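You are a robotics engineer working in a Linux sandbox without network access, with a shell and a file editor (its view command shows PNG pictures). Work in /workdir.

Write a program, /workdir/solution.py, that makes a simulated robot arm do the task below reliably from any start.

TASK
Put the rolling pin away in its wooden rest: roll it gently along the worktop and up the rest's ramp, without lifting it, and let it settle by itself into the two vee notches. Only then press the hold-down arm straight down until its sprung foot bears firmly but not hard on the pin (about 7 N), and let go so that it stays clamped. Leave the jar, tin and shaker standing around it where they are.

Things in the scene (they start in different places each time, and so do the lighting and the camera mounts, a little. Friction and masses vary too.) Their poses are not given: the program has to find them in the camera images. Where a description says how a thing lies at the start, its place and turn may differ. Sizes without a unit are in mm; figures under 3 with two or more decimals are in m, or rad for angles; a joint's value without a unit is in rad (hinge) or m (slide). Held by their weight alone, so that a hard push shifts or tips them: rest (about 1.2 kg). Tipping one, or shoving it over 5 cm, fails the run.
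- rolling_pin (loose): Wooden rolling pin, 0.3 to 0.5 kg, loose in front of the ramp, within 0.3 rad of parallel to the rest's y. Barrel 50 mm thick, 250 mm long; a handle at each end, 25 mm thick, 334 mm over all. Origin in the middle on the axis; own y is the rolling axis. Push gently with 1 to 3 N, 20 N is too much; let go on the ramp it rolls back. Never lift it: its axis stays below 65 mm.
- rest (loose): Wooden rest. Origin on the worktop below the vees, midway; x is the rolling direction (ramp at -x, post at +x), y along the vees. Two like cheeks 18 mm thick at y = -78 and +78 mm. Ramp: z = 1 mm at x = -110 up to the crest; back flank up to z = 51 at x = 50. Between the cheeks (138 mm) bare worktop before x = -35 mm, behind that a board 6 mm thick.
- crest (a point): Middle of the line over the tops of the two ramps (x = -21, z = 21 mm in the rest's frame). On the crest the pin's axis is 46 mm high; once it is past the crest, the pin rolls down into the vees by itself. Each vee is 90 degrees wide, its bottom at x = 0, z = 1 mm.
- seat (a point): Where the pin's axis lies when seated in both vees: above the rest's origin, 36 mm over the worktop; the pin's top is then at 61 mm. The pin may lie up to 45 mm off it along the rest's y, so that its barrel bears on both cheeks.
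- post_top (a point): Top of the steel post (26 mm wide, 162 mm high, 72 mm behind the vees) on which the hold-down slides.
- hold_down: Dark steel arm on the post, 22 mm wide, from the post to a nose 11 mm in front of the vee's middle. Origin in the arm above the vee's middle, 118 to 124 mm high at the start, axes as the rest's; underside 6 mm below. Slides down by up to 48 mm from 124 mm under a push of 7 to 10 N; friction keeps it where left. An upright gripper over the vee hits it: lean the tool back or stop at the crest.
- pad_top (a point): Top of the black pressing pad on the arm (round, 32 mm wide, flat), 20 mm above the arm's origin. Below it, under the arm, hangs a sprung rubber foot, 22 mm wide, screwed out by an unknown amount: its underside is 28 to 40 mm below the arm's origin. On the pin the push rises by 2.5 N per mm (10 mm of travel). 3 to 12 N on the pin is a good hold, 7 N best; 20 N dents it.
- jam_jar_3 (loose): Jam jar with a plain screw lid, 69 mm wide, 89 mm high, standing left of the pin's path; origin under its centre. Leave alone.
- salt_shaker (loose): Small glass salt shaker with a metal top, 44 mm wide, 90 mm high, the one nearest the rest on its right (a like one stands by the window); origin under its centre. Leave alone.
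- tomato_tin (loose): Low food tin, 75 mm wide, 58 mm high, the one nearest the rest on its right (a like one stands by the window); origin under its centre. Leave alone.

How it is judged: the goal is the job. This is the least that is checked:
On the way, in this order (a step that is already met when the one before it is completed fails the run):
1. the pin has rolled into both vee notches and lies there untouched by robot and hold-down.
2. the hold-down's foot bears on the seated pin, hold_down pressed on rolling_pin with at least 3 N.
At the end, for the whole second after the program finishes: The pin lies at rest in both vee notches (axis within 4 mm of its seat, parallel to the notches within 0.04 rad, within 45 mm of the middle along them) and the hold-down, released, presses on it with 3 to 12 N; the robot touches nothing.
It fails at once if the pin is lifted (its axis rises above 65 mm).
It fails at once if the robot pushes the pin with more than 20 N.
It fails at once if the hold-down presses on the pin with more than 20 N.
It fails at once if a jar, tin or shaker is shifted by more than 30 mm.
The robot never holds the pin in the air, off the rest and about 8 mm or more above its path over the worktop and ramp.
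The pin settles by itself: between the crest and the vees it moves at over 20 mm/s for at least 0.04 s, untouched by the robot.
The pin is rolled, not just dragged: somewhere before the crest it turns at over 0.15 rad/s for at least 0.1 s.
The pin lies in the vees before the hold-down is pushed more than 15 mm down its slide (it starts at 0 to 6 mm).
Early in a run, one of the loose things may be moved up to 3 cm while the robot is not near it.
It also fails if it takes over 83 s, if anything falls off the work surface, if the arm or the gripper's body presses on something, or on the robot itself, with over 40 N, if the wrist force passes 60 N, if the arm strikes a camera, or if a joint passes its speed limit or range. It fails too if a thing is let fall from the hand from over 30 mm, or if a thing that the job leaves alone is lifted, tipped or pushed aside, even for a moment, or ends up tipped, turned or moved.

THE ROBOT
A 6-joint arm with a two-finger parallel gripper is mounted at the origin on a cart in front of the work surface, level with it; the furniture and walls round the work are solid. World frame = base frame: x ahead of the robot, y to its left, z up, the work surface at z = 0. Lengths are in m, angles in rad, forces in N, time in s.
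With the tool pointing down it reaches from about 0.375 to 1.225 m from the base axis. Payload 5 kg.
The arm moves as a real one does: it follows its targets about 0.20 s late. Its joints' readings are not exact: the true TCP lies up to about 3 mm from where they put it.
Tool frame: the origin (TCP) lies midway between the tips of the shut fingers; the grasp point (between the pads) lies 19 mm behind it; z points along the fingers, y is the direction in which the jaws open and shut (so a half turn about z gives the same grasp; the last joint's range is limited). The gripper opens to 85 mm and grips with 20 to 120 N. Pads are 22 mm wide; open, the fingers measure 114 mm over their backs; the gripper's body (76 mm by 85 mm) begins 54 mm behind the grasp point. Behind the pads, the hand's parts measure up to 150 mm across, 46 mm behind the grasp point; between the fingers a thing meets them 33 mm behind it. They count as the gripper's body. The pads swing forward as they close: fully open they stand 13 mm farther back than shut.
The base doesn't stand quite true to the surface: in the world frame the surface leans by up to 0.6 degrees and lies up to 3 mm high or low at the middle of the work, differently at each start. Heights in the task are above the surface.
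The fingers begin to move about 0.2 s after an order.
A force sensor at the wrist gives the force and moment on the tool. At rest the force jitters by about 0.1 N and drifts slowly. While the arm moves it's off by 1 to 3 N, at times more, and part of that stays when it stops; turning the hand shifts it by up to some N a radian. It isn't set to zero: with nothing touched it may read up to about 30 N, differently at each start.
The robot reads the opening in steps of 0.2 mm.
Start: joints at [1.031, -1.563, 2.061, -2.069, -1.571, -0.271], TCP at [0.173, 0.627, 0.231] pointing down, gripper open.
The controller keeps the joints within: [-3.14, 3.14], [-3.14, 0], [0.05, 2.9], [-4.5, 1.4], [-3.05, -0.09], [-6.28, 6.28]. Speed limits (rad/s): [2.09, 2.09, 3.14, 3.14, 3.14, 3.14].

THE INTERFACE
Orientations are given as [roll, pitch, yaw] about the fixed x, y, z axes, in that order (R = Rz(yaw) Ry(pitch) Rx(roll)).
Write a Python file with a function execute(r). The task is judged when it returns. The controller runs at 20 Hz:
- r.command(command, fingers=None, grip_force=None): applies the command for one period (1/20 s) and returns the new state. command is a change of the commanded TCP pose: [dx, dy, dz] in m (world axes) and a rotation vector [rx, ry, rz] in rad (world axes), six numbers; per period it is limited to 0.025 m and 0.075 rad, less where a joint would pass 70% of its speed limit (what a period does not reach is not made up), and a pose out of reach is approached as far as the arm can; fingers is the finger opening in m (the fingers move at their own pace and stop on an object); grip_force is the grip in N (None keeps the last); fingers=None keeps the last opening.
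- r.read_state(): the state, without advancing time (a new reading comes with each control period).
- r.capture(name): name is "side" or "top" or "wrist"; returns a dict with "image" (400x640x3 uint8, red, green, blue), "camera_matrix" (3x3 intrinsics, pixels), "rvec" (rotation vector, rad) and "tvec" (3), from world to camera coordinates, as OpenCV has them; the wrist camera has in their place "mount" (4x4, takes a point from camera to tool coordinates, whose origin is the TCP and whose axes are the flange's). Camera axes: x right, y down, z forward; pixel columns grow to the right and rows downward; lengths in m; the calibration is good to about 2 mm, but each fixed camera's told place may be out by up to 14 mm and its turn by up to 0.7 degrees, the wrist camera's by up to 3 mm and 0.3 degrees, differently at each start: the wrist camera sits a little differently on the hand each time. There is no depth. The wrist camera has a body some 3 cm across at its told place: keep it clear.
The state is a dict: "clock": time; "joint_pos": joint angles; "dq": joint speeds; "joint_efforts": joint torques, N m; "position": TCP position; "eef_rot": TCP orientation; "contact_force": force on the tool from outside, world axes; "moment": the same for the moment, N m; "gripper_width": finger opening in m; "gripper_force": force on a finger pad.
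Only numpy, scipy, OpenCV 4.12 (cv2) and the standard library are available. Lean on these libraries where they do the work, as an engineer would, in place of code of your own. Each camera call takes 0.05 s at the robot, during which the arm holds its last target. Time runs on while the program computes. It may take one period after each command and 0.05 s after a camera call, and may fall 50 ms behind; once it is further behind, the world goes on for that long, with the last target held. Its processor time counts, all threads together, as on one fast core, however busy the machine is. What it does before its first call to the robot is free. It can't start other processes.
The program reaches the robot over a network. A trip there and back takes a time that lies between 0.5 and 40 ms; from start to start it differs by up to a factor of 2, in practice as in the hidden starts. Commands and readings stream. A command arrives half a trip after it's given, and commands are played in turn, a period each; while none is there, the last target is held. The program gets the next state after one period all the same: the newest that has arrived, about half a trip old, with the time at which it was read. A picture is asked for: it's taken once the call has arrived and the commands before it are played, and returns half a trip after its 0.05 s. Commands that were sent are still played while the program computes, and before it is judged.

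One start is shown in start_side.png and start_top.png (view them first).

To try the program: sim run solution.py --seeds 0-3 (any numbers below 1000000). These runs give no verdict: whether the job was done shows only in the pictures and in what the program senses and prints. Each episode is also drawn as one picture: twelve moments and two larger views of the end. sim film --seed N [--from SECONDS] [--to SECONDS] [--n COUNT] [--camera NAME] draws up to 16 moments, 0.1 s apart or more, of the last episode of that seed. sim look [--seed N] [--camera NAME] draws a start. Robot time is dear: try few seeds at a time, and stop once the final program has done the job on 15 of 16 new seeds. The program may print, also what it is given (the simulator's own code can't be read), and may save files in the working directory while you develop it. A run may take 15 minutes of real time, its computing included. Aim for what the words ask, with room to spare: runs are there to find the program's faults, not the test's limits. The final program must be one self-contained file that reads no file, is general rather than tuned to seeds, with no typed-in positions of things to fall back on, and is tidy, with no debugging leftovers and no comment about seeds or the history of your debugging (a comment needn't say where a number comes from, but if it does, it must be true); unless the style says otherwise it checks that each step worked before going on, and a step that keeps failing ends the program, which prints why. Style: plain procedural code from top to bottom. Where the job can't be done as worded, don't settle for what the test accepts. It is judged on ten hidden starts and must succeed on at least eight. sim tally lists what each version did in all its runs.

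View /workdir/start_side.png

View /workdir/start_top.png

```bash
cd /workdir; ls -la; sim --help; sim run --help; sim look --help; nproc; python3 -c "import cv2,scipy,numpy;print(cv2.__version__,scipy.__version__,numpy.__version__)"
```

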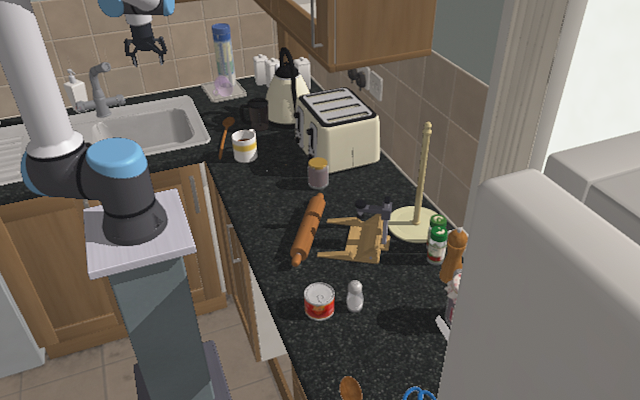

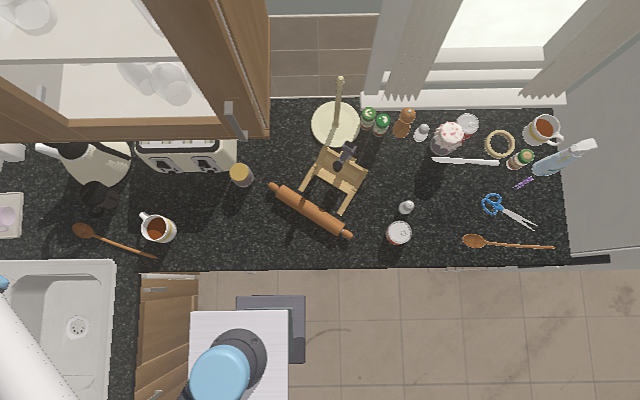

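```text
total 744
drwxr-xr-x  3 agent agent   4096 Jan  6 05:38 .
drwxr-xr-x 23 root  root    4096 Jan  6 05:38 ..
drwxr-xr-x  2 agent agent   4096 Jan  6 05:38 pics
-rw-r--r--  1 agent agent 356764 Jan  1  1970 start_side.png
-rw-r--r--  1 agent agent 388842 Jan  1  1970 start_top.png
usage: sim [-h] {run,look,film,tally} ...

positional arguments:
  {run,look,film,tally}

options:
  -h, --help            show this help message and exit
usage: sim run [-h] [--seeds SEEDS] [--film] program

positional arguments:
  program

options:
  -h, --help     show this help message and exit
  --seeds SEEDS
  --film
usage: sim look [-h] [--seed SEED] [--camera CAMERA]

options:
  -h, --help       show this help message and exit
  --seed SEED
  --camera CAMERA
4
4.12.0 1.16.1 2.3.5
```

```bash
cd /workdir; for s in 1 2 3 4 5 6; do sim look --seed $s --camera top; done; sim look --seed 1 --camera wrist; sim look --seed 1; ls pics; sim film --help; sim tally
```

```text
picture: /workdir/pics/look_1.png
picture: /workdir/pics/look_2.png
picture: /workdir/pics/look_3.png
picture: /workdir/pics/look_4.png
picture: /workdir/pics/look_5.png
picture: /workdir/pics/look_6.png
picture: /workdir/pics/look_7.png
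picture: /workdir/pics/look_8.png
look_1.png
look_2.png
look_3.png
look_4.png
look_5.png
look_6.png
look_7.png
look_8.png
usage: sim film [-h] [--seed SEED] [--from START] [--to STOP] [--n N]
                [--camera CAMERA]

options:
  -h, --help       show this help message and exit
  --seed SEED
  --from START
  --to STOP
  --n N
  --camera CAMERA
no runs yet
```

```bash
cd /workdir; python3 -c "
import cv2,numpy as np
I=[cv2.imread(f'pics/look_{i}.png') for i in range(1,9)]
print([i.shape for i in I])
I=[cv2.resize(i,(640,400)) for i in I]
cv2.imwrite('m.png',np.vstack([np.hstack(I[i:i+2]) for i in range(0,8,2)]))"
```

View /workdir/m.png

```text
[(400, 640, 3), (400, 640, 3), (400, 640, 3), (400, 640, 3), (400, 640, 3), (400, 640, 3), (400, 640, 3), (400, 640, 3)]
```

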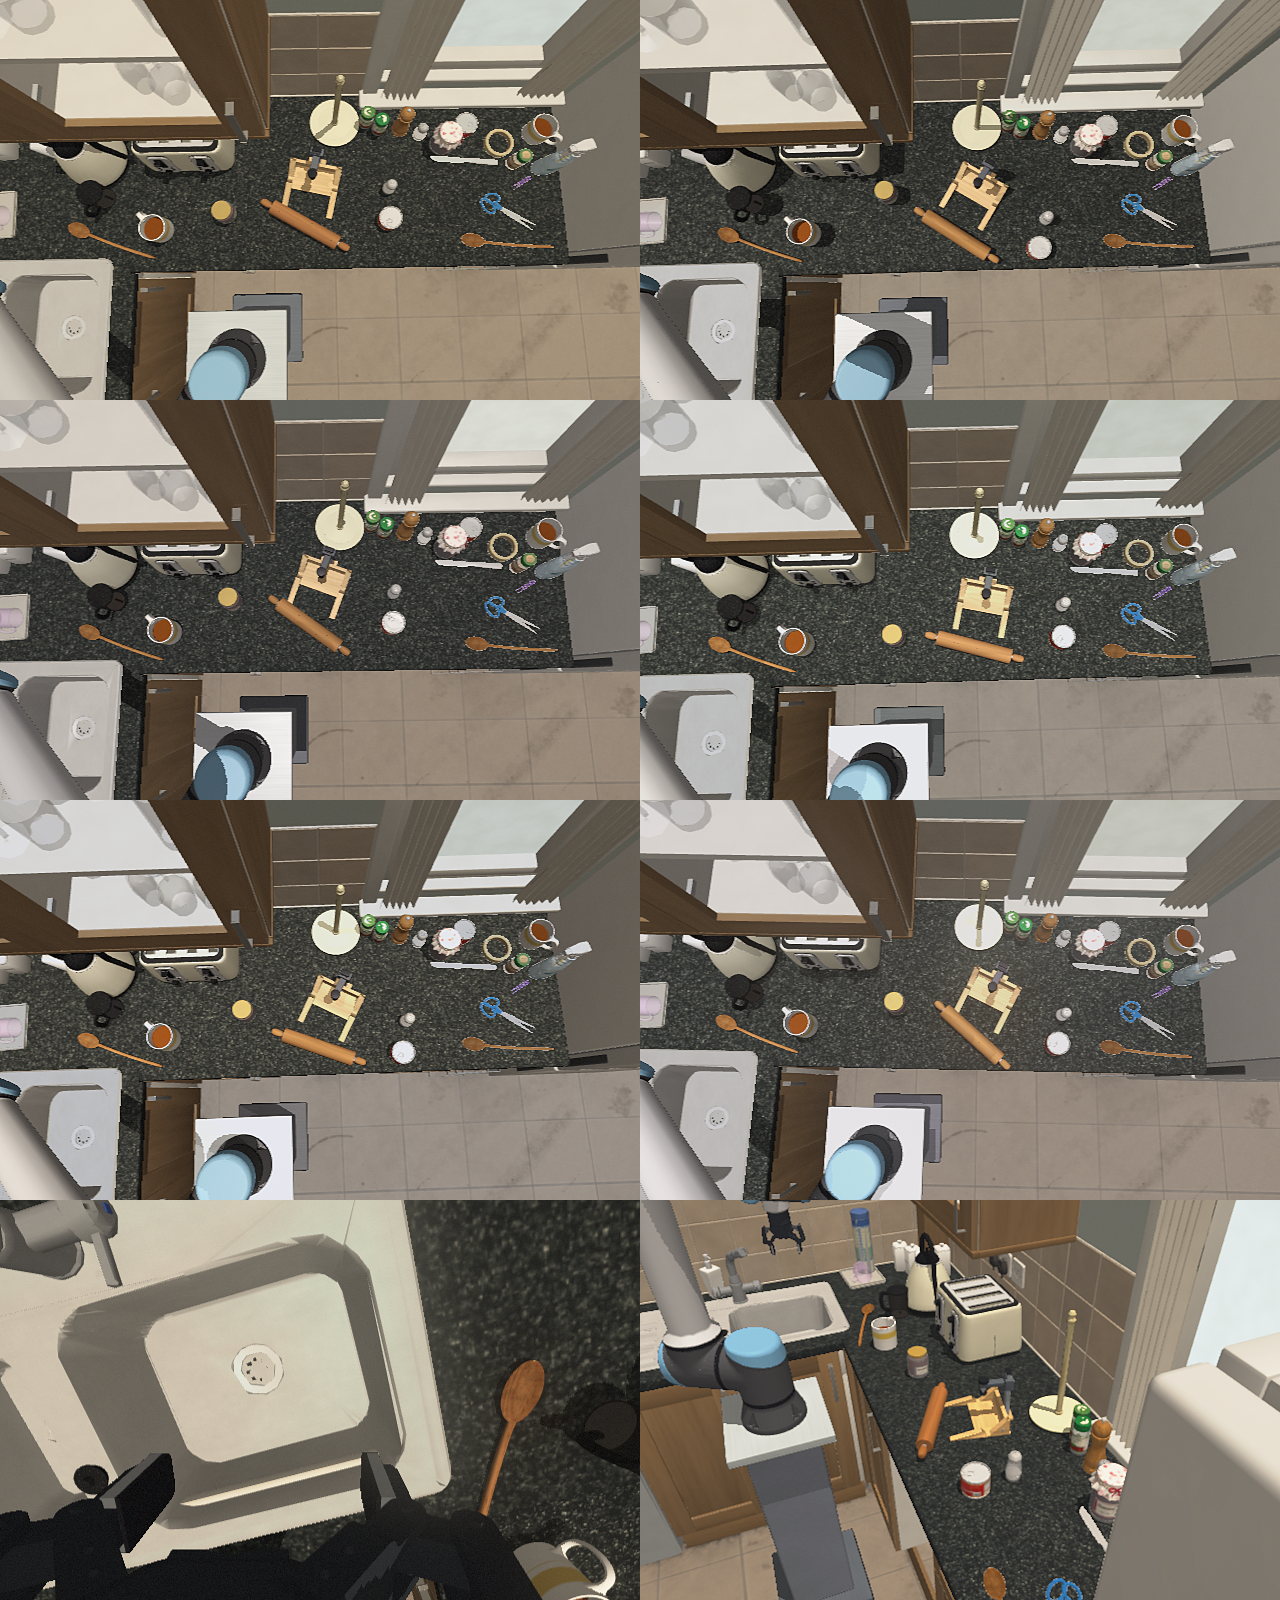

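```bash
cd /workdir; mkdir -p d; cat > p0.py <<'E'
import numpy as np, pickle, time
def execute(r):
    s=r.read_state(); print(s)
    c={n:r.capture(n) for n in ("top","side","wrist")}
    for n in c: print(n,{k:v for k,v in c[n].items() if k!="image"})
    pickle.dump((s,c),open(f"/workdir/d/p0_{int(time.time()*1000)}.pk","wb"))
E
time sim run p0.py --seeds 0; ls d; python3 -c "
import pickle,glob,cv2,numpy as np
s,c=pickle.load(open(glob.glob('d/p0*')[0],'rb'))
for n in ('top','side'):
  R=cv2.Rodrigues(np.array(c[n]['rvec']))[0];C=-R.T@c[n]['tvec'];print(n,C)
n='top';R=cv2.Rodrigues(np.array(c[n]['rvec']))[0];C=-R.T@c[n]['tvec']
for u in [(310,210),(335,178),(335,125),(240,175),(400,233),(320,268),(157,228),(185,170)]:
  d=R.T@np.linalg.inv(c[n]['camera_matrix'])@[*u,1];print(u,C-d*C[2]/d[2])
"
```

```text
seed 0: ran (1.55 s)
  peaks (forces smoothed over 0.04 s; joint_speed as a share of its limit): {'wrist_N': 0.04, 'joint_speed': 0.0}
  printed:
    {'clock': 0.0, 'joint_pos': array([ 1.03097877, -1.56331164,  2.06124085, -2.06879197, -1.57080043,
           -0.27105568]), 'dq': array([ 6.70819157e-04, -5.47881817e-04, -2.50530569e-03, -5.15686086e-04,
           -1.90900154e-03, -9.04575696e-05]), 'joint_efforts': array([ 3.51628083e-02, -4.23103665e+01, -4.13495926e+01, -4.11794002e+00,
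           -1.60263842e-02,  7.19705919e-03]), 'position': array([0.17263476, 0.62665016, 0.23132708]), 'eef_rot': array([ 3.14157091e+00, -6.29083020e-05,  1.30203446e+00]), 'contact_force': array([  7.58288735,  14.8497602 , -24.89091873]), 'moment': array([ 0.38543926, -0.46359242, -0.15867742]), 'gripper_force': 0.0, 'gripper_width': 0.085481}
    top {'camera_matrix': array([[418.09016532,   0.        , 321.079896  ],
           [  0.        , 418.09016532, 202.47634835],
           [  0.        ,   0.        ,   1.        ]]), 'rvec': array([ 2.11546504, -2.12282856,  0.20018852]), 'tvec': array([-0.25543021,  0.5295808 ,  1.33780152])}
    side {'camera_matrix': array([[537.01064802,   0.        , 321.02963881],
           [  0.        , 537.01064802, 202.82012261],
           [  0.        ,   0.        ,   1.        ]]), 'rvec': array([ 2.15921947, -0.45615641,  0.19342767]), 'tvec': array([-0.55495421,  0.06763398,  1.61461323])}
    wrist {'camera_matrix': array([[315.3823552 ,   0.        , 318.5593601 ],
           [  0.        , 315.3823552 , 197.74885494],
           [  0.        ,   0.        ,   1.        ]]), 'mount': array([[-5.19811029e-04, -9.60423107e-01, -2.78544763e-01,
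             6.95350540e-02],
           [ 9.99999862e-01, -4.77004895e-04, -2.21452496e-04,
             2.12881290e-02],
           [ 7.98208788e-05, -2.78544840e-01,  9.60423222e-01,
            -1.42417566e-01],
           [ 0.00000000e+00,  0.00000000e+00,  0.00000000e+00,
             1.00000000e+00]])}
1 run
p0_1799215277787.pk
top [ 0.26401955 -0.26158952  1.41325084]
side [ 0.04179879 -1.39249743  0.98930693]
(310, 210) [ 0.51233431 -0.21900317  0.        ]
(335, 178) [ 0.62513638 -0.30585687  0.        ]
(335, 125) [ 0.82017372 -0.30770158  0.        ]
(240, 175) [0.63727776 0.02560309 0.        ]
(400, 233) [ 0.43196362 -0.52454562  0.        ]
(320, 268) [ 0.31545013 -0.25280603  0.        ]
(157, 228) [0.45202633 0.30237852 0.        ]
(185, 170) [0.65613203 0.21889444 0.        ]

real	0m5.261s
user	0m0.031s
sys	0m0.012s
```

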